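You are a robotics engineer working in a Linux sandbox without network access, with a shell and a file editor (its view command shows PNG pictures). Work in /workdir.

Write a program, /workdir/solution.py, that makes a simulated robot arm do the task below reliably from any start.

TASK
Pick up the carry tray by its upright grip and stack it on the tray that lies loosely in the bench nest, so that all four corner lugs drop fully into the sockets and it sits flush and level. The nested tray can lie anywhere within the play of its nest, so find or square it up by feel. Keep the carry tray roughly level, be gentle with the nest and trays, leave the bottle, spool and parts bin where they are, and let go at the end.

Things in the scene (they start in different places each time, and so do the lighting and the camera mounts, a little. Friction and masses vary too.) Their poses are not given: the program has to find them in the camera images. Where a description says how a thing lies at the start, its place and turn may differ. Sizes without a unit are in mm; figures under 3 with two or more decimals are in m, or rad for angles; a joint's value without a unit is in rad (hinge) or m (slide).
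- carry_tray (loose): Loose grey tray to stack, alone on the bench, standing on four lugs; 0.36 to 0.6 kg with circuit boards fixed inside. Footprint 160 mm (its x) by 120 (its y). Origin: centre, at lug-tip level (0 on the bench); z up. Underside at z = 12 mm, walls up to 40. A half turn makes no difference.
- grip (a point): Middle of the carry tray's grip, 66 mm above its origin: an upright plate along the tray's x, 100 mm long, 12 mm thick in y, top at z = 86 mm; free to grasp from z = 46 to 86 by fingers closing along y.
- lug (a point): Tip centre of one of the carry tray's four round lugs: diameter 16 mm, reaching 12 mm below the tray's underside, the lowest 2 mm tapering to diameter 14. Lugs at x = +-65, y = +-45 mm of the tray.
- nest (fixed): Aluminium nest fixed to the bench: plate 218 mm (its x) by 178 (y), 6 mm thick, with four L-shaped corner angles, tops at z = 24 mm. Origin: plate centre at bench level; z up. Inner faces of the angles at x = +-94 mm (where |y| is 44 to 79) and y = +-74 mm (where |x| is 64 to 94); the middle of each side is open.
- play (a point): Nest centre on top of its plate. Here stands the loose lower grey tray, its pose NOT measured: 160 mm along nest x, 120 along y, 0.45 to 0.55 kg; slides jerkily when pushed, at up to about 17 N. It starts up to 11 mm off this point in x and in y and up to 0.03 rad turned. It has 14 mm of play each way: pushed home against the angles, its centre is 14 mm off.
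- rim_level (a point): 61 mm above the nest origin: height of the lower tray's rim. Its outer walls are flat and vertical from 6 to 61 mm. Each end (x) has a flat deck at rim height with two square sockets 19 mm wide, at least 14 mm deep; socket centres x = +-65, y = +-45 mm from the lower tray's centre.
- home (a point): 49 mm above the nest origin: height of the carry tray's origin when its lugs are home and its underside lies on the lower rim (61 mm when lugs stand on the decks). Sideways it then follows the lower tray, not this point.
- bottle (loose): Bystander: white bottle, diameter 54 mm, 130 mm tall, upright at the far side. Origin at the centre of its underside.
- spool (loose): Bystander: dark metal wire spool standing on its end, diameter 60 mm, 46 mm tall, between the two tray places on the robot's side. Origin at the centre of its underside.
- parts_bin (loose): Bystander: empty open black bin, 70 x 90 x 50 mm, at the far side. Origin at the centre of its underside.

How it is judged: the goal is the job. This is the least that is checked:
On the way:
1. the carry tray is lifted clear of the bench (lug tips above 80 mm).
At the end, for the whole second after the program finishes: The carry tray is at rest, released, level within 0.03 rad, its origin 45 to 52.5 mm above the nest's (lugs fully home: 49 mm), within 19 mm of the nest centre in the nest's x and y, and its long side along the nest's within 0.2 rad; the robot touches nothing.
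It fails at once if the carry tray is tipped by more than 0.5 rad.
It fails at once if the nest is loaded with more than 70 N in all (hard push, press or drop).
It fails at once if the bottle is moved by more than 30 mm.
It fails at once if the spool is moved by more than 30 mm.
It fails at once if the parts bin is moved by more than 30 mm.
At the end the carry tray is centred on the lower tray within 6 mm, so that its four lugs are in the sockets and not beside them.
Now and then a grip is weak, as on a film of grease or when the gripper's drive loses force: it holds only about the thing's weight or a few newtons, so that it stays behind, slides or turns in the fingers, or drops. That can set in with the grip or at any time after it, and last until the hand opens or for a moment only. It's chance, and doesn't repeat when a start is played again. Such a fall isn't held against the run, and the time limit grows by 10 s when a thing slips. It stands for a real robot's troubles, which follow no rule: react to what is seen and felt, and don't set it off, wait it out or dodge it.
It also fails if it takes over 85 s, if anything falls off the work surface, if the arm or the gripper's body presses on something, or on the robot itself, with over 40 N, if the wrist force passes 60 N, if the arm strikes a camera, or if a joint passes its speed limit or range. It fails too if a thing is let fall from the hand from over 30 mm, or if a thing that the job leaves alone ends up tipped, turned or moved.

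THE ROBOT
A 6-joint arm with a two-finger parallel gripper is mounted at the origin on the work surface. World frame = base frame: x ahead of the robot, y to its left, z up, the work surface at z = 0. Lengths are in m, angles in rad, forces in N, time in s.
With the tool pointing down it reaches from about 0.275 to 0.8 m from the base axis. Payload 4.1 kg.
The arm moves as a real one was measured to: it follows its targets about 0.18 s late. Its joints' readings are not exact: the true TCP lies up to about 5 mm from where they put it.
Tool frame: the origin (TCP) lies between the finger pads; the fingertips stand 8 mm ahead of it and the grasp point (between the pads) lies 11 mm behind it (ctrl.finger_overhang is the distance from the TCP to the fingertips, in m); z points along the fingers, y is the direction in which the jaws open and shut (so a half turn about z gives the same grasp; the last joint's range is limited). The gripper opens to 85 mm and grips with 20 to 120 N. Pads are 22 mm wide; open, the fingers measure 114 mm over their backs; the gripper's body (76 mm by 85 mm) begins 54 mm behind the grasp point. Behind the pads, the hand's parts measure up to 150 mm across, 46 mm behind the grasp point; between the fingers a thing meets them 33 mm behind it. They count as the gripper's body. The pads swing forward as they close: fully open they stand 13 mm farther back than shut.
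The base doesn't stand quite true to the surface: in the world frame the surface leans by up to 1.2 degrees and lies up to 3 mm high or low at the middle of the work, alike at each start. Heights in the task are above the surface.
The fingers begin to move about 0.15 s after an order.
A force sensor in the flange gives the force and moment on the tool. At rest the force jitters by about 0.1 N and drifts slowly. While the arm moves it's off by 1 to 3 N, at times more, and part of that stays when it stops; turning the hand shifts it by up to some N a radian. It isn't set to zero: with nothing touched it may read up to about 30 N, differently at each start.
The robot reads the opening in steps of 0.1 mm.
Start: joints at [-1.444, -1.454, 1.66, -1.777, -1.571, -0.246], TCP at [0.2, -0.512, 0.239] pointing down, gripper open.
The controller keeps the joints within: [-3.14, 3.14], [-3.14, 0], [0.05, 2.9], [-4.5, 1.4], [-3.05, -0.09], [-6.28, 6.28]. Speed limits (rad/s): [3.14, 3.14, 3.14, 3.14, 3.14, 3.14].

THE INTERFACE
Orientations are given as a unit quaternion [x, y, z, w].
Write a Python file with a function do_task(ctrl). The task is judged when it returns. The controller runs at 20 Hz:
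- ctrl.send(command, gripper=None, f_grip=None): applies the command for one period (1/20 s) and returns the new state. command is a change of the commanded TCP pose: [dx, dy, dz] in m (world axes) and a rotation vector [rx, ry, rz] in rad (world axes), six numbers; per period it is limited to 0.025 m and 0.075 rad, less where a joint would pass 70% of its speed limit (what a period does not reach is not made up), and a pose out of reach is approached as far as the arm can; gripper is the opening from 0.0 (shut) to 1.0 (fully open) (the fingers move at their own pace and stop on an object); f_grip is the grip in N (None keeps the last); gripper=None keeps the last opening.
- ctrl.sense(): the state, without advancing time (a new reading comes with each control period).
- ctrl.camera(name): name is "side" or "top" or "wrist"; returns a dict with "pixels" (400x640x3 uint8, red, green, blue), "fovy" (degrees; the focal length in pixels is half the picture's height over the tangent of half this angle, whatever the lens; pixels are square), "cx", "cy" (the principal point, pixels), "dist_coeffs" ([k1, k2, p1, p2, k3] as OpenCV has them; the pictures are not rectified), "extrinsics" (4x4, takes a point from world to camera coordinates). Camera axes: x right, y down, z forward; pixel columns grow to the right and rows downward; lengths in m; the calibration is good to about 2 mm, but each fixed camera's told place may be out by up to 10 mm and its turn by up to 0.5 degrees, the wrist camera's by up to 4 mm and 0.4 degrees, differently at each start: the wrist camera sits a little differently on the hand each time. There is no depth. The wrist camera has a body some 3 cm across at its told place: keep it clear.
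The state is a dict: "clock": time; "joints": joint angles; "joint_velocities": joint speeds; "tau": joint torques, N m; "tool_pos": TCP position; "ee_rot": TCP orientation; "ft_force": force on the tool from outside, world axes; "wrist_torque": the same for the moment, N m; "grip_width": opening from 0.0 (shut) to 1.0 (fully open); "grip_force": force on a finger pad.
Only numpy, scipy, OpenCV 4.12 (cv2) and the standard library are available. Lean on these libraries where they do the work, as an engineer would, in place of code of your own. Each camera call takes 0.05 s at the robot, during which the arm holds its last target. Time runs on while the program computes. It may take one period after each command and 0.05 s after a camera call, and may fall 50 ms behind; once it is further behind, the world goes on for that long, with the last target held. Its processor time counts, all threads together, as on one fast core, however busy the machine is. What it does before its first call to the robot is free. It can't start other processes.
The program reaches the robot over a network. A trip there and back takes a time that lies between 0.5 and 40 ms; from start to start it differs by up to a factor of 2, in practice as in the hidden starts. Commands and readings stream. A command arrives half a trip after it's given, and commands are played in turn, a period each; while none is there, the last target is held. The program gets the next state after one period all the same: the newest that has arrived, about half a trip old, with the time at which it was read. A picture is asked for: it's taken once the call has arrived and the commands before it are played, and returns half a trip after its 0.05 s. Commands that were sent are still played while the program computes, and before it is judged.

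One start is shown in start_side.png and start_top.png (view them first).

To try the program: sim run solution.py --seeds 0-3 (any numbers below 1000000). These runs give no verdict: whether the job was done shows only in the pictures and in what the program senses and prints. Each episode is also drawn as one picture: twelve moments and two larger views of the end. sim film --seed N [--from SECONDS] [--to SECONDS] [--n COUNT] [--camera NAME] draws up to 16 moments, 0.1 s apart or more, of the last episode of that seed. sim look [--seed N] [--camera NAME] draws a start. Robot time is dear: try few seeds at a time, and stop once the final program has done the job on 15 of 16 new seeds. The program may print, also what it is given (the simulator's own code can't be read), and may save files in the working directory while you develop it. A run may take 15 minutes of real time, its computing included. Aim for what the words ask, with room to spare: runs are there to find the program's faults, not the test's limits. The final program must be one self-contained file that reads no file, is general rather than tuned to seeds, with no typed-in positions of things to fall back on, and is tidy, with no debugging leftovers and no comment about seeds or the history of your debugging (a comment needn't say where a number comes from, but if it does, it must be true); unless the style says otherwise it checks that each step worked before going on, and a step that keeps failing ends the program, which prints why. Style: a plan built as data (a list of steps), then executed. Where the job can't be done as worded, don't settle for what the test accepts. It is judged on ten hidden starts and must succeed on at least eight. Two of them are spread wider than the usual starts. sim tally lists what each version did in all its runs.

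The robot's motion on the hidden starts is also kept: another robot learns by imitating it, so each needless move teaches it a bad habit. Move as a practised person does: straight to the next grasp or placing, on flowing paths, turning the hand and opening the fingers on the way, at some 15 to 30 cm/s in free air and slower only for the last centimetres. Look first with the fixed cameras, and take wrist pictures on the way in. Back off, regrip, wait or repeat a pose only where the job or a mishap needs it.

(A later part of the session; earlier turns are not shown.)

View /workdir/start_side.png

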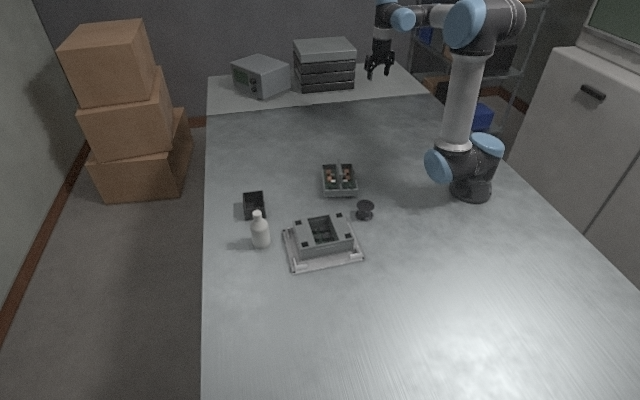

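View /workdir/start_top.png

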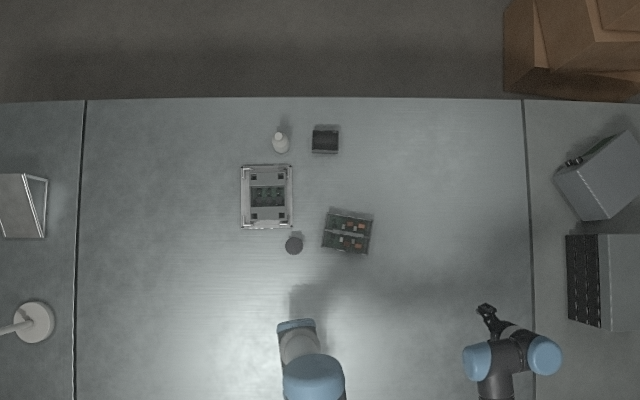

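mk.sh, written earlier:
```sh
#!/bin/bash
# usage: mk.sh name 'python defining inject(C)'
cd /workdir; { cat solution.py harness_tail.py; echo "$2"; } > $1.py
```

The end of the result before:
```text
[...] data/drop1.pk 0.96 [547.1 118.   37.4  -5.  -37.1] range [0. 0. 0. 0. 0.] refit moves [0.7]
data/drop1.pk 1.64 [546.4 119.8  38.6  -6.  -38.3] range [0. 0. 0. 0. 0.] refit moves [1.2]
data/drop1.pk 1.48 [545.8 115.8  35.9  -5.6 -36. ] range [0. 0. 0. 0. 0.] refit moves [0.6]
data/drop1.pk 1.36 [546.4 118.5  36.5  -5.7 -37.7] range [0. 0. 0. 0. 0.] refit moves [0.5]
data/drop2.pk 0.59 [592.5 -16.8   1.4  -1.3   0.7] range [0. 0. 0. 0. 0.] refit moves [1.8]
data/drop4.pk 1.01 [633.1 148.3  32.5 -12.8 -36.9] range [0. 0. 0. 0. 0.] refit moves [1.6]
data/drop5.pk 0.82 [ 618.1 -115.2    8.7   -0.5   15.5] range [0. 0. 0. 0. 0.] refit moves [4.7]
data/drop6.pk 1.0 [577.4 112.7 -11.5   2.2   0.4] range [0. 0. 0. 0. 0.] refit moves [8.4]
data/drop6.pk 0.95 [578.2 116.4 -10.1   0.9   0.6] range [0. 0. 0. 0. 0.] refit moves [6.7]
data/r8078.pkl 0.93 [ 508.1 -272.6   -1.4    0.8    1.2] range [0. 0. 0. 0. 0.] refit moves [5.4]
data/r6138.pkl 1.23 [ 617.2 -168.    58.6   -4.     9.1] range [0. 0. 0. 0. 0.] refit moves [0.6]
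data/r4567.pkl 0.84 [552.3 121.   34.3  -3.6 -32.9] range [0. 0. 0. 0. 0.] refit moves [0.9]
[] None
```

```bash
cd /workdir && cat solution.py
```

```bash
cd /workdir && ls; cat mk.sh; cat harness_tail.py; cat inj.py; sim tally | tail -40
```

```text
"""Stack the carry tray on the loose tray in the bench nest.

The fixed cameras find the trays roughly and wrist pictures taken on the way refine them.
The held tray and the sockets are measured in the same pictures, so that most of the camera's
mounting error cancels. The last centimetres are done by feel: the hand yields to side loads
and, if the lugs land on the decks, slides them round until they drop in.

Frames: the carry tray's origin is at lug-tip level. The lower tray's frame is put where that
origin lies when the lugs are home, so the job is to make the two frames coincide.
"""
from collections import Counter, deque, namedtuple
from itertools import product

import cv2
import numpy as np
from scipy.optimize import differential_evolution
from scipy.spatial.transform import Rotation

MM = 1e-3
DT = 0.05

HOME_Z = 49 * MM            # lower tray's frame above the bench
LUG = 12 * MM               # length of a lug
BOARD_Z = 22 * MM           # circuit boards and their parts above the carry tray's origin
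GRASP_Z = 58 * MM           # TCP above the carry tray's origin
HOVER_Z = LUG + 6 * MM      # above home, where the feeling begins
HOME_TOLERANCE = 4 * MM     # in height
CARRY_Z = 100 * MM          # lug tips above the bench while carrying...
OVER_BOTTLE_Z = 150 * MM    # ...and when the way passes close to the bottle
BOTTLE_BERTH = 142 * MM     # close: the tray's half diagonal, the bottle's radius and a margin
FULL_OPENING = 85 * MM
OPENING = 50 * MM           # finger gap for taking and leaving the grip
EMPTY_GAP = 8 * MM          # below this the 12 mm grip is not between the fingers
GRIP_FORCE = 50.0           # N
FIRM = 0.7 * GRIP_FORCE

SPEED = 0.26                # m/s, sideways in free air
LOADED_SPEED = 0.21         # m/s, the same with the tray
CLIMB = 0.18                # m/s, up and down in free air
TURN_RATE = 0.95            # rad/s
CREEP = 0.016               # m/s, where contact is expected
TOUCH = 4.0                 # N, a load that counts as contact
PRESS = 6.0                 # N, kept on the lugs while feeling
BUMP = 15.0                 # N, a load that stops a free move
PRESS_GAIN = 0.01 * MM      # per N and period, to keep the pressure on the lugs
SIDE_GAIN = 0.025 * MM      # per N and period, to yield sideways
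TWIST_GAIN = 1e-3           # rad per N m and period, to yield about the vertical

MAX_TRIES = 5               # per step


class Mishap(Exception):
    """A step did not work."""


class Unseen(Mishap):
    """The fixed cameras do not show both trays."""


class Astray(Mishap):
    """The carry tray is not in the hand, or does not lie where it should."""


class Lapsed(Mishap):
    """The fingers have lost force, perhaps only for a moment."""


class Slipped(Mishap):
    """The carry tray is still between the fingers but is not held properly."""


class Missed(Mishap):
    """The carry tray is held but the sockets were not found."""


# ---------------------------------------------------------------- geometry

def pose(xyz=(0, 0, 0), turn=(0, 0, 0)):
    T = np.eye(4)
    T[:3, :3] = Rotation.from_rotvec(turn).as_matrix()
    T[:3, 3] = xyz
    return T


def rotvec(T):
    return Rotation.from_matrix(T[:3, :3]).as_rotvec()


def apply(T, points):
    return points @ T[:3, :3].T + T[:3, 3]


def offset(A, B):
    """Shift and turn from pose A to pose B in A's axes, as six numbers."""
    D = np.linalg.inv(A) @ B
    return np.r_[D[:3, 3], rotvec(D)]


def blend(A, B, share):
    d = offset(A, B) * share
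    return A @ pose(d[:3], d[3:])


def apart(A, B):
    """Horizontal distance between two poses."""
    return np.linalg.norm(A[:2, 3] - B[:2, 3])


def level(T, height):
    """The level pose at `height` with T's place and heading."""
    return pose((*T[:2, 3], height), (0, 0, np.arctan2(T[1, 0], T[0, 0])))


def facing(T, other):
    """T or its half turn about z, whichever has its x axis nearer to that of `other`."""
    return T if T[:3, 0] @ other[:3, 0] >= 0 else T @ pose(turn=(0, 0, np.pi))


def spread(x, y, z, roll, pitch, yaw):
    """Covariance of a pose from standard deviations in mm and degrees."""
    return np.diag(np.r_[np.array([x, y, z]) * MM, np.radians([roll, pitch, yaw])] ** 2)


GRASP = pose((0, 0, GRASP_Z), (np.pi, 0, 0))        # the tool in the carry tray's frame
TRAY_BOX = np.array(list(product((-82, 82), (-62, 62), (8, 42)))) * MM
LUG_TIPS = np.array(list(product((-65, 65), (-45, 45), (0,)))) * MM
ORANGE_PARTS = np.array(list(product((5.5, 45), (-34, 34), (30,)))) * MM     # on the tray's boards


def lowest_lug(T):
    return apply(T, LUG_TIPS)[:, 2].min()


# ---------------------------------------------------------------- pictures

CELL = 4 * MM       # of a grid on the bench that covers the arm's reach in front of it
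BENCH = np.dstack(np.meshgrid(np.arange(0.22, 0.9, CELL), np.arange(-0.56, 0.56, CELL)))


class View:
    """An undistorted picture with its camera, and a mask of the pixels that may be used."""

    def __init__(self, shot):
        f = shot["pixels"].shape[0] / 2 / np.tan(np.radians(shot["fovy"]) / 2)
        K = np.array([[f, 0, shot["cx"]], [0, f, shot["cy"]], [0, 0, 1]])
        self.camera = np.linalg.inv(shot["extrinsics"])
        self.matrix = K @ np.asarray(shot["extrinsics"])[:3]
        self.rgb = np.float32(cv2.undistort(shot["pixels"], K, np.asarray(shot["dist_coeffs"]))) + 10
        self.grey = cv2.cvtColor(self.rgb, cv2.COLOR_RGB2GRAY)
        self.light = (self.grey / 255) ** 2.2       # in this, a blurred edge keeps its middle
        self.free = np.zeros_like(self.grey)
        self.free[5:-5, 5:-5] = 1

    def project(self, T, points):
        q = apply(self.matrix @ T, points)
        return q[..., :2] / q[..., 2:]

    def hide(self, T, corners):
        cv2.fillConvexPoly(self.free, cv2.convexHull(np.int32(self.project(T, corners))), 0)

    def hide_hand(self, tool, gap):
        """Mask the fingers and their links, outlined in mm on the plane of the hand's front."""
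        half = gap / 2 / MM
        tip = 5 - 13 * (gap / FULL_OPENING) ** 2
        finger = [(0.6 * half - 4, -80), (half - 4, tip), (half + 15, tip), (half + 15, -80)]
        links = [(half, -80), (half, tip - 39), (half + 36, tip - 39), (half / 2 + 62, -80)]
        for side, part in product((1, -1), (finger, links)):
            self.hide(tool, np.array([(12, side * y, z) for y, z in part]) * MM)

    def boards(self):
        """How much each pixel is coloured like a circuit board (green or orange), from 0 to 1."""
        red, green, blue = cv2.split(cv2.GaussianBlur(self.rgb, None, 0.8))
        tint = np.maximum(red, green) / blue
        return np.clip((tint / np.median(tint[::8, ::8]) - 1) / 0.15, 0, 1) * self.free

    def orange_parts(self):
        """Pixel centres of the largest group of small orange blobs."""
        red, green, _ = cv2.split(cv2.GaussianBlur(self.rgb, None, 1))
        orange = red / green > 1.3 * np.median(red / green)
        _, _, stats, centres = cv2.connectedComponentsWithStats(np.uint8(orange * self.free))
        area = stats[:, cv2.CC_STAT_AREA]
        blobs = centres[(area > 30) & (area < 1500)]
        near = np.linalg.norm(blobs[:, None] - blobs, axis=2) < 130
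        return blobs[max(near, key=sum, default=[])]


def plan_view(view, image, height):
    """Resample an image of `view` on the cells of the bench, at `height`."""
    uv = view.project(pose((0, 0, height)), np.dstack([BENCH, 0 * BENCH[..., 0]]))
    return cv2.remap(image, np.float32(uv), None, cv2.INTER_LINEAR, borderMode=cv2.BORDER_REPLICATE)


def away_from(T, distance):
    return np.linalg.norm(BENCH - T[:2, 3], axis=2) > distance


class Pattern:
    """A tray's coarse plan view: pairs of regions of which the first is the brighter."""

    TURNS = np.radians(np.arange(0, 180, 6))

    def __init__(self, contrasts):
        n, fine = 57, 4
        axis = (np.arange(n * fine) - (n * fine - 1) / 2) * CELL / fine / MM
        u, v = np.meshgrid(axis, axis)
        self.kernels = []
        for c, s in zip(np.cos(self.TURNS), np.sin(self.TURNS)):
            def region(cx, cy, hx, hy):
                return (abs(abs(c * u + s * v) - cx) < hx) & (abs(abs(c * v - s * u) - cy) < hy)
            self.kernels.append([
                cv2.resize(np.float32(high / high.sum() - low / low.sum()), (n, n),
                           interpolation=cv2.INTER_AREA) * fine ** 2
                for high, low in contrasts(region)])

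    def find(self, plan, allowed=True):
        """The best match in a plan view, as a pose on the bench, and its contrast."""
        scores = np.array([np.min([cv2.filter2D(plan, -1, k) for k in kernels], 0)
                           for kernels in self.kernels]) * allowed
        k, row, col = np.unravel_index(scores.argmax(), scores.shape)
        a, b, c = (scores[(k + d) % len(scores), row, col] for d in (-1, 0, 1))
        yaw = (k + 0.5 * (c - a) / max(2 * b - a - c, 1e-9)) * self.TURNS[1]
        return pose((*BENCH[row, col], 0), (0, 0, yaw)), b


def lower_contrasts(region):
    decks = region(58, 0, 21, 59) & ~region(65, 45, 11, 11)
    return [(decks, region(65, 45, 8, 8)), (decks, region(0, 0, 33, 52))]


def carry_contrasts(region):
    around = region(0, 0, 90, 72) & ~region(0, 0, 72, 55)
    return [(region(0, 29, 66, 22), around | region(0, 0, 70, 5))]


LOWER_PATTERN = Pattern(lower_contrasts)
CARRY_PATTERN = Pattern(carry_contrasts)


def find_bottle(views, allowed):
    """The bottle's rough place as the brightest blob common to the views, or None."""
    score = 0
    for view in views:
        plan = np.uint8(np.clip(80 * np.log(plan_view(view, view.grey, 80 * MM) / 12), 0, 255))
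        blob = (cv2.GaussianBlur(np.float32(plan), None, 2) - cv2.medianBlur(plan, 35)) / 80
        score = score + cv2.dilate(np.maximum(blob, 0), np.ones((7, 7)))
    _, best, _, (col, row) = cv2.minMaxLoc(cv2.GaussianBlur(score * allowed, None, 2))
    return pose((*BENCH[row, col], 0)) if best > 0.2 else None


def rectangle(centre, half, z, sign, piece=14, sides="xy"):
    """Short pieces of a level rectangle's sides, in mm.

    `sign` is 1 if the picture brightens outwards across them, -1 if it darkens, 0 if either.
    """
    rows = []
    for nx, ny in ((1, 0), (-1, 0), (0, 1), (0, -1)):
        if ("x" if nx else "y") in sides:
            length = 2 * half[1 if nx else 0] - 4
            n = max(1, round(length / piece))
            for s in ((np.arange(n) + 0.5) / n - 0.5) * length:
                x, y = centre[0] + nx * half[0] - ny * s, centre[1] + ny * half[1] + nx * s
                rows.append((x, y, z, nx, ny, length / n / 2, sign))
    return rows


Fit = namedtuple("Fit", "pose cov seen match")      # pieces in view, and the share that lie on edges


class Outline:
    """A tray's edges, and how to lay them on a picture."""

    STEP = 0.5          # pixels between samples across an edge
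    CONTRAST = 0.15     # relative change of brightness that makes a clear edge
    NUDGES = [pose(d[:3], d[3:]) for d in np.eye(6) * 1e-5]

    def __init__(self, *rectangles):
        x, y, z, nx, ny, half, self.sign = np.array(sum(rectangles, []), float).T
        self.mid = np.c_[x, y, z] * MM
        self.normal = np.c_[nx, ny, 0 * x]
        along = np.c_[-ny, nx, 0 * x] * half[:, None] * MM
        self.points = self.mid[:, None] + np.linspace(-1, 1, 9)[:, None] * along[:, None]

    def scan(self, view, T, span):
        """With the tray at T, for each piece: the edge strength within `span` pixels across it,
        whether it is in view, and how many pixels it moves across with each pose coordinate."""
        uv = view.project(T, self.points)
        mid = uv[:, 4]
        tangent = uv[:, -1] - uv[:, 0]
        normal = tangent[:, ::-1] * (-1, 1) / np.linalg.norm(tangent, axis=1, keepdims=True)
        outward = view.project(T, self.mid + self.normal * MM) - mid
        normal *= np.sign(np.sum(normal * outward, 1, keepdims=True))
        n = int(span / self.STEP) + 2
        across = np.arange(-n, n + 1) * self.STEP
        grid = np.float32(uv[:, :, None] + across[:, None] * normal[:, None, None])
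        light, free = (cv2.remap(image, grid.reshape(len(mid), -1, 2), None, cv2.INTER_LINEAR)
                       .reshape(grid.shape[:3]).mean(1) for image in (view.light, view.free))
        bright = cv2.blur(cv2.dilate(light, np.ones((1, 13))), (13, 1))
        slope = (light[:, 4:] - light[:, :-4]) / (bright[:, 2:-2] + 1e-6)
        slope = np.where(self.sign[:, None] == 0, abs(slope), slope * self.sign[:, None])
        clear = np.minimum(free[:, 4:], free[:, :-4]) > 0.99
        jacobian = np.stack([np.sum((view.project(T @ d, self.mid) - mid) * normal, 1)
                             for d in self.NUDGES], 1) / 1e-5
        return np.maximum(slope, 0) * clear, clear[:, n - 2], jacobian

    def search(self, view, T, sigma):
        """The best pose on a grid about T. Given the rest, x and y are found independently."""
        def steps(axis, finest, most=4):
            step = max(finest, 2.5 * sigma[axis] / most)
            n = round(2.5 * sigma[axis] / step)
            return np.arange(-n, n + 1) * step

        trials = np.array(list(product([0], [0], steps(2, 2 * MM), [0], steps(4, 0.04), steps(5, 0.014))))
        slope, _, jacobian = self.scan(view, T, 12 + 5 * max(sigma[:3]) / MM)
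        merit = np.tanh(slope / self.CONTRAST) * np.where(self.sign == 0, 0.6, 1)[:, None]
        score = -0.3 * np.sum((trials / sigma) ** 2, 1)
        base = trials @ jacobian.T
        for axis in (0, 1):
            pieces = np.flatnonzero(self.normal[:, axis])
            shifts = steps(axis, 0.7 * MM, most=30)
            pixels = base[:, None, pieces] + shifts[:, None] * jacobian[pieces, axis]
            index = np.clip(np.int32(pixels / self.STEP + merit.shape[1] / 2), 0, merit.shape[1] - 1)
            total = merit[pieces, index].sum(2) - 0.3 * (shifts / sigma[axis]) ** 2
            trials[:, axis] = shifts[total.argmax(1)]
            score += total.max(1)
        best = trials[score.argmax()]
        return T @ pose(best[:3], best[3:])

    def fit(self, view, T, prior, cov):
        """Robust Gauss-Newton from T, finding the edges anew at each step."""
        info = np.linalg.inv(cov)
        rows = np.arange(len(self.mid))
        for span in (4, 3, 2, 2, 2):
            slope, seen, J = self.scan(view, T, span)
            across = (np.arange(slope.shape[1]) * self.STEP - span)[1:-1]
            a, b, c = slope[:, :-2], slope[:, 1:-1], slope[:, 2:]
            peaks = b * ((b >= a) & (b > c)) * np.exp(-(across / span) ** 2)
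            k = peaks.argmax(1)
            a, b, c = a[rows, k], b[rows, k], c[rows, k]
            miss = across[k] + 0.5 * self.STEP * (c - a) / np.maximum(2 * b - a - c, 1e-6)
            match = seen * (peaks[rows, k] > 0.02) * np.tanh(b / self.CONTRAST) / (1 + (3 * miss / span) ** 2)
            weight = match / 0.5 ** 2
            H = info + J.T @ (J * weight[:, None])
< truncated lines 343-585 >
...last_place = None              # where it was last seen or firmly held
        self.gripped = self.held = None     # the tray in the tool frame: as gripped, and as last seen
        self.done = False

    # Steps of the plan

    def survey(self):
        """Find the trays and the bottle in the fixed cameras."""
        top, side = (View(self.arm.ctrl.camera(name)) for name in ("top", "side"))
        nest, contrast = LOWER_PATTERN.find(plan_view(top, np.log(top.grey), HOME_Z + LUG))
        if contrast < 0.25:
            raise Unseen("the lower tray is not in the top picture")
        off_nest = away_from(nest, 0.125)
        tray, contrast = CARRY_PATTERN.find(plan_view(top, top.boards(), BOARD_Z), off_nest)
        if contrast < 0.2:
            raise Unseen("the carry tray is not in the top picture")
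        far_side = BENCH[..., 0] > (nest[0, 3] + tray[0, 3]) / 2 + 0.06
        self.bottle = find_bottle((top, side), far_side & off_nest & away_from(tray, 0.095))
        self.lower = Track(LOWER_OUTLINE, level(nest, HOME_Z), spread(11, 11, 4, 0.7, 0.7, 1.5))
        self.tray = Track(CARRY_OUTLINE, tray, spread(11, 11, 4.5, 0.7, 0.7, 2))
        self.free_place = self.last_place = tray

    def reach(self):
        """Go down round the grip, refining its place on the way."""
        arm, tray = self.arm, self.tray
        tray.face(arm.target)
        drop = np.clip(arm.target[2, 3] - (tray.pose @ GRASP)[2, 3], 0, 0.18)
        # Sideways distances at which to look: once to steer, and once when slow enough for a sharp picture.
        marks = [0.11, 0.012] if tray.seen_from is None else [0.012] if drop > 0.09 else []

        def picture_due():
            x, y, z = offset(tray.pose @ GRASP, arm.tool)[:3]
            return marks and (np.hypot(x, y) < marks[0] or -z < 0.085)

        path = sweep(arm.target, lambda: tray.pose @ GRASP, down=(drop, min(drop, 0.075)), axis=tray.pose[:3, 2])
        for picture in arm.follow(path, Astray, picture_due):
            if picture:
                marks.pop(0)
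                if marks:
                    tray.glimpse(picture[0])
                else:
                    tray.update(*picture)
            if not marks:
                if tray.seen_from is None:
                    raise Astray("the wrist camera does not see the carry tray")
                arm.opening = OPENING

    def grip(self):
        """Close on the grip and check that the fingers hold it."""
        arm = self.arm
        arm.opening = 0
        firm = arm.wait(1.0, lambda: arm.grip_force > FIRM and arm.gap < 13.5 * MM)
        if not firm or arm.gap < EMPTY_GAP:
            raise Astray(f"no firm grip: {arm.grip_force:.0f} N at {arm.gap / MM:.0f} mm")
        if apart(self.tray.pose, self.free_place) < 0.04:
            self.free_place = self.tray.pose
        # The pads centre and square the grip, which leaves three freedoms.
        x, _, z, _, pitch, _ = offset(np.linalg.inv(GRASP), np.linalg.inv(arm.tool) @ self.tray.pose)
        self.gripped = self.held = np.linalg.inv(GRASP) @ pose((x, 0, z), (0, pitch, 0))

    def carry(self):
        """Lift the tray and bring it over the sockets, measuring them on the way."""
        arm, lower = self.arm, self.lower
        lower.face(arm.target)
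        ahead, aside = offset(lower.pose, arm.target)[:2]
        early = np.zeros(3)
        if lower.seen_from is None and abs(aside) < 0.135:
            # From here the held tray would hide the sockets: come in from the side.
            beside = lower.pose @ pose((0, 0.15 * np.sign(offset(lower.pose, self.free_place)[1]), 0))
            height = self.carry_height([arm.target, beside])
            self.haul(sweep(arm.target, lambda: self.holding_at(level(beside, height)), self.climb(height)))
        elif lower.seen_from is None:
            # Sockets that lie well behind the hand are hidden by the fingers: draw level with them first.
            early = -lower.pose[:3, 0] * max(ahead - 0.25 * abs(aside), 0)
        self.haul(self.way_to(lambda: lower.pose @ pose((0, 0, HOVER_Z)), early), marks=(0.155, 0.09, 0.02))

    def seat(self):
        """Lower the lugs into the sockets by feel."""
        tare = self.arm.usual_wrench(4)
        steps = spiral()
        for _ in range(8):
            self.creep(tare, self.lower.pose[2, 3])
            if not self.see_grip(*self.arm.look(), most_turn=0.1):
                raise Astray("the carry tray shifted in the fingers on the lower tray")
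            if self.is_home(self.tray.pose):
                return
            if self.arm.wrench[2] - tare[2] < TOUCH / 2:
                raise Astray("the carry tray slides in the fingers on the lower tray")
            if not self.slide(tare, steps):
                break
        raise Missed("the lugs do not find the sockets")

    def let_go(self):
        """Open the fingers."""
        self.arm.opening = max(self.arm.opening, OPENING)
        self.held = None
        if not self.arm.wait(1.5, lambda: self.arm.gap > 24 * MM):
            raise Astray("the fingers do not open")

    def withdraw(self):
        """Rise clear of the grip."""
        above = self.arm.target @ pose((0, 0, -0.09))
        self.arm.move(sweep(self.arm.target, lambda: above), Astray)

    def inspect(self):
        """Check that the released tray lies flush and level on the lower one."""
        view, _ = self.arm.look()
        fit = CARRY_OUTLINE.locate(view, [self.tray.pose], spread(2.5, 2.5, 4, 1.5, 1.5, 1))
        if not (fit and self.is_home(fit.pose)):
            raise Astray("the carry tray does not lie flush on the lower tray")
        self.done = True

    # Steps after a mishap

    def check_grip(self):
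        """Stop, and see whether the tray is still held well enough to go on."""
        arm = self.arm
        arm.nudge((0, 0, np.clip(arm.tool[2, 3] - arm.target[2, 3], 0, 0.024)))
        firm = arm.wait(0.3, lambda: arm.grip_force > FIRM)
        self.feel_grip()
        self.require_held(arm.look())
        if not firm and apart(arm.target, self.lower.pose) > 0.1:
            raise Slipped("the grip stays weak")

    def put_down(self):
        """Set a badly held tray down: on the lower tray if it is over it, else where it first stood."""
        arm = self.arm
        arm.wait(0.2)
        self.feel_grip()
        seen = self.see_grip(*arm.look(), most_turn=0.5)
        if seen and self.tray.pose[2, 3] < self.free_place[2, 3] + 4 * MM:
            return
        over_nest = apart(arm.target, self.lower.pose) < 0.06
        place = facing(self.lower.pose if over_nest else self.free_place, arm.target)
        hover = (HOVER_Z if over_nest else 8 * MM) + (0 if seen else 25 * MM)
        for _ in arm.follow(self.way_to(lambda: place @ pose((0, 0, hover))), Slipped):
            self.feel_grip()
        self.creep(arm.usual_wrench(4), place[2, 3])
        self.tray.pose = arm.tool @ self.held

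    def find_again(self):
        """Find the loose carry tray with the wrist camera: from here if possible, else from above."""
        arm = self.arm
        arm.wait(0.2)
        view, tool = arm.look()
        fit = CARRY_OUTLINE.locate(view, [self.tray.pose], spread(5, 5, 5, 2, 2, 2), least_match=0.62)
        if fit:
            self.tray = Track(CARRY_OUTLINE, fit.pose, fit.cov, tool)
        else:
            if arm.target[2, 2] > -np.cos(0.15):
                self.withdraw()     # a leaning hand must leave along its own axis
            arm.opening = FULL_OPENING
            above = facing(level(self.last_place, 0.18), arm.target) @ pose((-0.02, 0, 0)) @ GRASP
            up = max(above[2, 3] - arm.target[2, 3], 0)
            arm.move(sweep(arm.target, lambda: above, (up, min(up, 0.05))), Astray)
            view, tool = arm.look()
            rough = find_fallen(view, self.last_place)
            if rough is None:
                # Next time, look from nearer to where it first stood.
                self.last_place = blend(self.last_place, facing(self.free_place, self.last_place), 0.4)
                raise Astray("the carry tray is not found")
            self.tray = Track(CARRY_OUTLINE, rough, spread(4, 4, 5, 3, 3, 2))
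            self.tray.update(view, tool)
        self.last_place = self.tray.pose
        self.doubt_lower()
        if self.tray.seen_from is not None and self.is_home(self.tray.pose):
            if arm.target[2, 3] < self.tray.pose[2, 3] + GRASP_Z + 0.06:
                self.withdraw()
            self.done = True

    def doubt_lower(self):
        """The lower tray may have been pushed: have it measured afresh."""
        self.lower = Track(LOWER_OUTLINE, self.lower.pose, spread(11, 11, 4, 0.7, 0.7, 2))

    # Parts of steps

    def holding_at(self, T):
        """The tool pose that puts the held tray at T."""
        return T @ np.linalg.inv(self.held)

    def is_home(self, T):
        """Whether a tray at T has all its lugs in: nowhere else over the decks is it so low and level."""
        d = offset(facing(self.lower.pose, T), T)
        return (np.hypot(*d[:2]) < 18 * MM and abs(d[2]) < HOME_TOLERANCE
                and np.hypot(*d[3:5]) < 0.06 and abs(d[5]) < 0.15)

    def carry_height(self, path):
        """Low, unless the bottle may be within the tray's sweep somewhere on the path."""
        clear = self.bottle is not None and all(apart(T, self.bottle) > BOTTLE_BERTH for T in path)
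        return CARRY_Z if clear else OVER_BOTTLE_Z

    def climb(self, height):
        """The rise that takes the lowest lug to `height`, and the part of it to go straight."""
        rise = max(height - lowest_lug(self.arm.target @ self.held), 0)
        return rise, max(rise - 45 * MM, min(rise / 2, 18 * MM))

    def way_to(self, place, early=(0, 0, 0)):
        """The path that brings the held tray down to `place()`, over whatever lies between."""
        end = place()[2, 3]

        def route(height):
            drop = max(height - end, 8 * MM)
            return sweep(self.arm.target, lambda: self.holding_at(place()), self.climb(end + drop),
                         (drop, max(drop - 23 * MM, 8 * MM)), early=early, speed=LOADED_SPEED)

        if apart(self.arm.target @ self.held, place()) < 0.03:
            return route(end)
        return route(self.carry_height(route(CARRY_Z)))

    def feel_grip(self):
        """Check that the grip is still between the fingers."""
        if self.arm.gap < EMPTY_GAP:
            raise Astray("the carry tray has left the fingers")
        if self.arm.grip_force > FIRM:
            self.last_place = self.arm.tool @ self.held

    def see_grip(self, view, tool, most_turn):
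        """Measure the tray in the hand and mask it in the picture. False if it is not found."""
        fit = CARRY_OUTLINE.locate(view, slipped_poses(tool, self.gripped, most_turn),
                                   spread(2.5, 2.5, 3, 0.3, 1.7, 0.4), least_match=0.56)
        if fit:
            self.tray.pose, self.held = fit.pose, np.linalg.inv(tool) @ fit.pose
            view.hide(fit.pose, TRAY_BOX)
        return bool(fit)

    def require_held(self, picture):
        """A small slip is measured and made up for; a large one needs a new grip."""
        seen = self.see_grip(*picture, most_turn=0.1)
        slip = offset(self.gripped, self.held)
        if not seen or slip[2] < -12 * MM or abs(slip[4]) > 0.08:
            raise Slipped("the carry tray has moved in the fingers")

    def haul(self, path, marks=()):
        """Follow a path with the tray, watching the grip. Pictures are taken at lift-off and at
        the distances `marks` from the lower tray."""
        arm, marks = self.arm, list(marks)
        lift_off = arm.tool[2, 3] + 14 * MM
        was_firm = arm.grip_force > FIRM

        def mark_due():
            return marks and apart(arm.tool, self.lower.pose) < marks[0]

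        for picture in arm.follow(path, Slipped, lambda: mark_due() or arm.tool[2, 3] > lift_off):
            self.feel_grip()
            if was_firm and arm.grip_force < FIRM:
                raise Lapsed(f"the grip fell to {arm.grip_force:.0f} N")
            if picture:
                lift_off = np.inf
                self.require_held(picture)
                if mark_due():
                    while mark_due():
                        marks.pop(0)
                    self.lower.update(*picture)
                    if self.lower.seen_from is None:
                        raise Missed("the wrist camera does not see the sockets")

    def creep(self, tare, floor):
        """Descend, yielding to side loads, until the tray rests on something or is below `floor`."""
        arm = self.arm
        touching = 0
        for _ in range(round(6 / DT)):
            self.feel_grip()
            load = arm.wrench - tare
            height = (arm.tool @ self.held)[2, 3] - floor
            if touching >= (4 if height < HOME_TOLERANCE else 14) or height < -HOME_TOLERANCE:
                return
            if load[2] < (TOUCH / 2 if touching else TOUCH):
                touching, dz = 0, -CREEP * DT * (1 if height > 5.5 * MM else 0.5)
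            elif touching:
                touching, dz = touching + 1, PRESS_GAIN * (load[2] - PRESS)
            else:
                # First touch: take back most of the lead that the target has on the arm.
                touching, dz = 1, 0.7 * (arm.tool[2, 3] - arm.target[2, 3])
            dx, dy = SIDE_GAIN * deadband(load[:2], 1.5)
            arm.nudge((dx, dy, dz), (0, 0, TWIST_GAIN * deadband(load[5], 0.05)))

    def slide(self, tare, steps):
        """Slide the lugs over the decks under light pressure. True when they give way or catch."""
        arm = self.arm
        for step in steps:
            self.feel_grip()
            load = arm.wrench - tare
            if load[2] < 0.4 * PRESS or np.hypot(*load[:2]) > 1.2 * PRESS:
                arm.nudge((*(arm.tool - arm.target)[:2, 3], 0))
                return True
            arm.nudge((*step, PRESS_GAIN * (load[2] - PRESS)))
        return False


# ---------------------------------------------------------------- the plan

PLACE = [Job.carry, Job.seat, Job.let_go, Job.withdraw, Job.inspect]
FETCH = [Job.reach, Job.grip]
PLAN = [Job.survey, *FETCH, *PLACE]
RECOVERY = {
    Unseen: PLAN,
    Astray: [Job.let_go, Job.find_again, *FETCH, *PLACE],
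    Lapsed: [Job.check_grip, *PLACE],
    Slipped: [Job.put_down, Job.let_go, Job.find_again, *FETCH, *PLACE],
    Missed: [Job.doubt_lower, *PLACE],
}


def do_task(ctrl):
    job = Job(ctrl)
    steps = list(PLAN)
    failures = Counter()
    while not job.done:
        step = steps.pop(0)
        try:
            step(job)
        except Mishap as mishap:
            failures[step] += 1
            print(f"{step.__name__}: {mishap}")
            if failures[step] >= MAX_TRIES:
                print(f"Giving up: {step.__name__} failed {MAX_TRIES} times.")
                return
            steps = list(RECOVERY[type(mishap)])
    print("The carry tray is stacked.")
```

```text
a.txt
b.txt
bev.py
c.txt
data
det.py
dev.py
ex1.py
fa.py
fb.py
fc.py
fd.py
fm.py
grab.py
harness_tail.py
inj.py
lg.py
m.png
mS.png
mT.png
mk.sh
mont.py
o.txt
pics
solution.py
start_side.png
start_top.png
t1.py
t10.py
t11.py
t12.py
t13.py
t14.py
t15.py
t16.py
t17.py
t18.py
t2.py
t3.py
t4.py
t5.py
t6.py
t7.py
t8.py
t9.py
v1.py
v2.py
v22.py
v3.py
v4.py
vis.py
w0.png
w1.png
#!/bin/bash
# usage: mk.sh name 'python defining inject(C)'
cd /workdir; { cat solution.py harness_tail.py; echo "$2"; } > $1.py

# ======== dev harness (not part of the solution) ========
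import pickle as _pk, time as _time, traceback as _tb
np.set_printoptions(precision=2,suppress=True,linewidth=200)
_U=np.array([1e3,1e3,1e3,57.3,57.3,57.3])
def _show(T): return np.r_[T[:3,3]*1e3,np.degrees(Rotation.from_matrix(T[:3,:3]).as_euler('xyz'))]
class _Ctrl:
    def __init__(s,c): s.c=c;s.log=[];s.pics=[];s.hook=None;s.phase='';s.fits=[]
    def sense(s): return s.c.sense()
    def send(s,cmd,gripper=None,f_grip=None):
        if s.hook: cmd,gripper,f_grip=s.hook(cmd,gripper,f_grip)
        st=s.c.send(cmd,gripper=gripper,f_grip=f_grip);s.log.append((s.phase,np.array(cmd),gripper,st));return st
    def camera(s,n):
        r=s.c.camera(n);s.pics.append((s.phase,n,r,s.c.sense()));return r
_C=None;_J=None
_fit=Outline.fit
def _fit2(self,view,T,prior,cov):
    r=_fit(self,view,T,prior,cov);_C.fits.append((len(_C.pics)-1,self is LOWER_OUTLINE,prior,cov,tuple(r)));return r
Outline.fit=_fit2
_do=do_task
def do_task(ctrl):
    global _C,_J
    _C=_Ctrl(ctrl)
    def tr(frame,ev,arg): pass
    _init=Job.__init__
    def init(self,c):
        global _J
        _J=self;_init(self,c)
    Job.__init__=init
    _send=_C.send
    import sys
    def phase():
        f=sys._getframe();n=''
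        while f:
            if f.f_code.co_name in Job.__dict__ and f.f_code.co_name!='__init__' and isinstance(f.f_locals.get('self'),Job): n=f.f_code.co_name
            f=f.f_back
        return n
    def send(*a,**k): _C.phase=phase();return _send(*a,**k)
    _cam=_C.camera
    def cam(n): _C.phase=phase();return _cam(n)
    _C.send=send;_C.camera=cam
    if 'inject' in globals(): inject(_C)
    try: _do(_C)
    except Exception: print(_tb.format_exc())
    for i in range(6): ctrl.send(np.zeros(6))
    end=ctrl.camera('wrist');_C.pics.append(('end','wrist',end,ctrl.sense()))
    name='data/r%04d.pkl'%(int(abs(_C.log[0][3]['ft_force'][0])*0+abs(_J.pick_place0[0,3] if hasattr(_J,'pick_place0') else 0))+int(abs(next(p[2] for p in _C.pics if p[1]=='top')['extrinsics'][1,3])*1e6)%10000)
    _pk.dump(dict(log=_C.log,pics=_C.pics,fits=_C.fits,mount=_J.arm.mount),open(name,'wb'))
    ph=[];[ph.append((p,s['clock'])) for p,_,_,s in _C.log if not ph or ph[-1][0]!=p]
    print(name,' '.join(f'{p}@{t:.1f}' for p,t in ph))
    L=[s for p,_,_,s in _C.log if p=='seat']
    if len(L)>6:
        F=np.array([s['ft_force'] for s in L]);F-=F[2:5].mean(0)
        k=int(np.argmax(F[:,2]>4));print('seat: lateral before contact %.1f, max lateral %.1f, max z %.1f, first contact %.1f mm above the end'%(np.linalg.norm(F[4:max(k,5),:2],axis=1).max(),np.linalg.norm(F[5:,:2],axis=1).max(),F[:,2].max(),1e3*(L[k]['tool_pos'][2]-L[-1]['tool_pos'][2])),'top z %.0f'%max(1e3*l[3]['tool_pos'][2] for l in _C.log if l[0]=='carry'))
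    if globals().get('VERBOSE',1):
      best={}
      for f in _C.fits:
        if (f[0],f[1]) not in best or f[4][3]>best[f[0],f[1]][4][3]: best[f[0],f[1]]=f
      for i,low,prior,cov,(T,c,seen,m) in best.values():
        p,n,r,s=_C.pics[i];tool=np.linalg.inv(r['extrinsics'])@_J.arm.mount
        held=not low and p in('carry','seat','put_down')
        print(f"{s['clock']:.2f}",p,'lower' if low else 'held ' if held else 'tray ',offset(np.linalg.inv(GRASP),np.linalg.inv(tool)@T)*_U if held else _show(T),seen,f'{m:.2f}',f'd={apart(tool,T)*1e3:.0f}')
def bias(C,e,once=True):
    c=Job.carry;st={'n':0}
    up=Track.update
    def update(self,view,tool):
        if self.outline is not LOWER_OUTLINE or st.get('off'): return up(self,view,tool)
        if hasattr(self,'true'): self.pose=self.true
        up(self,view,tool);self.true=self.pose;self.pose=self.pose@pose(np.array(e[:3])*MM,(0,0,np.radians(e[3])))
    Track.update=update
    def hook(cmd,g,f):
        if C.phase=='seat': st['off']=1
        return cmd,g,f
    C.hook=hook
def loosen(C,when,periods,mm,fake=False):
    st={'n':None}
    def hook(cmd,g,f):
        if st['n'] is None and C.phase in('carry','seat') and when(_J): st['n']=periods;print('inject at',C.log[-1][3]['clock'])
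        if st['n'] and g>0: st['n']=0
        if st['n']: st['n']-=1;g=mm/85;f=20
        return cmd,g,f
    C.hook=hook
    if fake:
        rd=Arm.read
        def read(self,s):
            rd(self,s)
            if st['n'] and self.gap<.014: self.grip_force=79
        Arm.read=read
def dist(J): return apart(J.arm.tool,J.lower.pose)
versions 1-12: 29 runs
version 13, fm.py: 2 runs, on seeds 9-10; peak wrist force 48 N, highest fall 0 mm, largest shift of a thing to be left alone 1 mm
version 14, fa.py: 1 runs, on seeds 6; peak wrist force 8 N, highest fall 14 mm, largest shift of a thing to be left alone 1 mm
version 15, fb.py: 1 runs, on seeds 1; peak wrist force 7 N, highest fall 25 mm, largest shift of a thing to be left alone 14 mm
version 16, fc.py: 1 runs, on seeds 10; peak wrist force 17 N, highest fall 0 mm, largest shift of a thing to be left alone 0 mm
version 17, fd.py: 1 runs, on seeds 11; peak wrist force 6 N, highest fall 0 mm, largest shift of a thing to be left alone 0 mm
version 18, fa.py: 1 runs, on seeds 4; peak wrist force 16 N, highest fall 78 mm, largest shift of a thing to be left alone 0 mm
version 19, fb.py: 1 runs, on seeds 2; peak wrist force 14 N, highest fall 5 mm, largest shift of a thing to be left alone 5 mm
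version 20, fc.py: 1 runs, on seeds 7; peak wrist force 7 N, highest fall 0 mm, largest shift of a thing to be left alone 0 mm
version 21, fa.py: 1 runs, on seeds 8; peak wrist force 16 N, highest fall 0 mm, largest shift of a thing to be left alone 7 mm
version 22, solution.py: 16 runs, on seeds 100-115; peak wrist force 12 N, highest fall 0 mm, largest shift of a thing to be left alone 0 mm
version 23, dev.py: 1 runs, on seeds 112; peak wrist force 8 N, highest fall 0 mm, largest shift of a thing to be left alone 0 mm
version 24, dev.py: 4 runs, on seeds 9,11,106,112; peak wrist force 6 N, highest fall 0 mm, largest shift of a thing to be left alone 0 mm
The program as it stands hasn't run.
```

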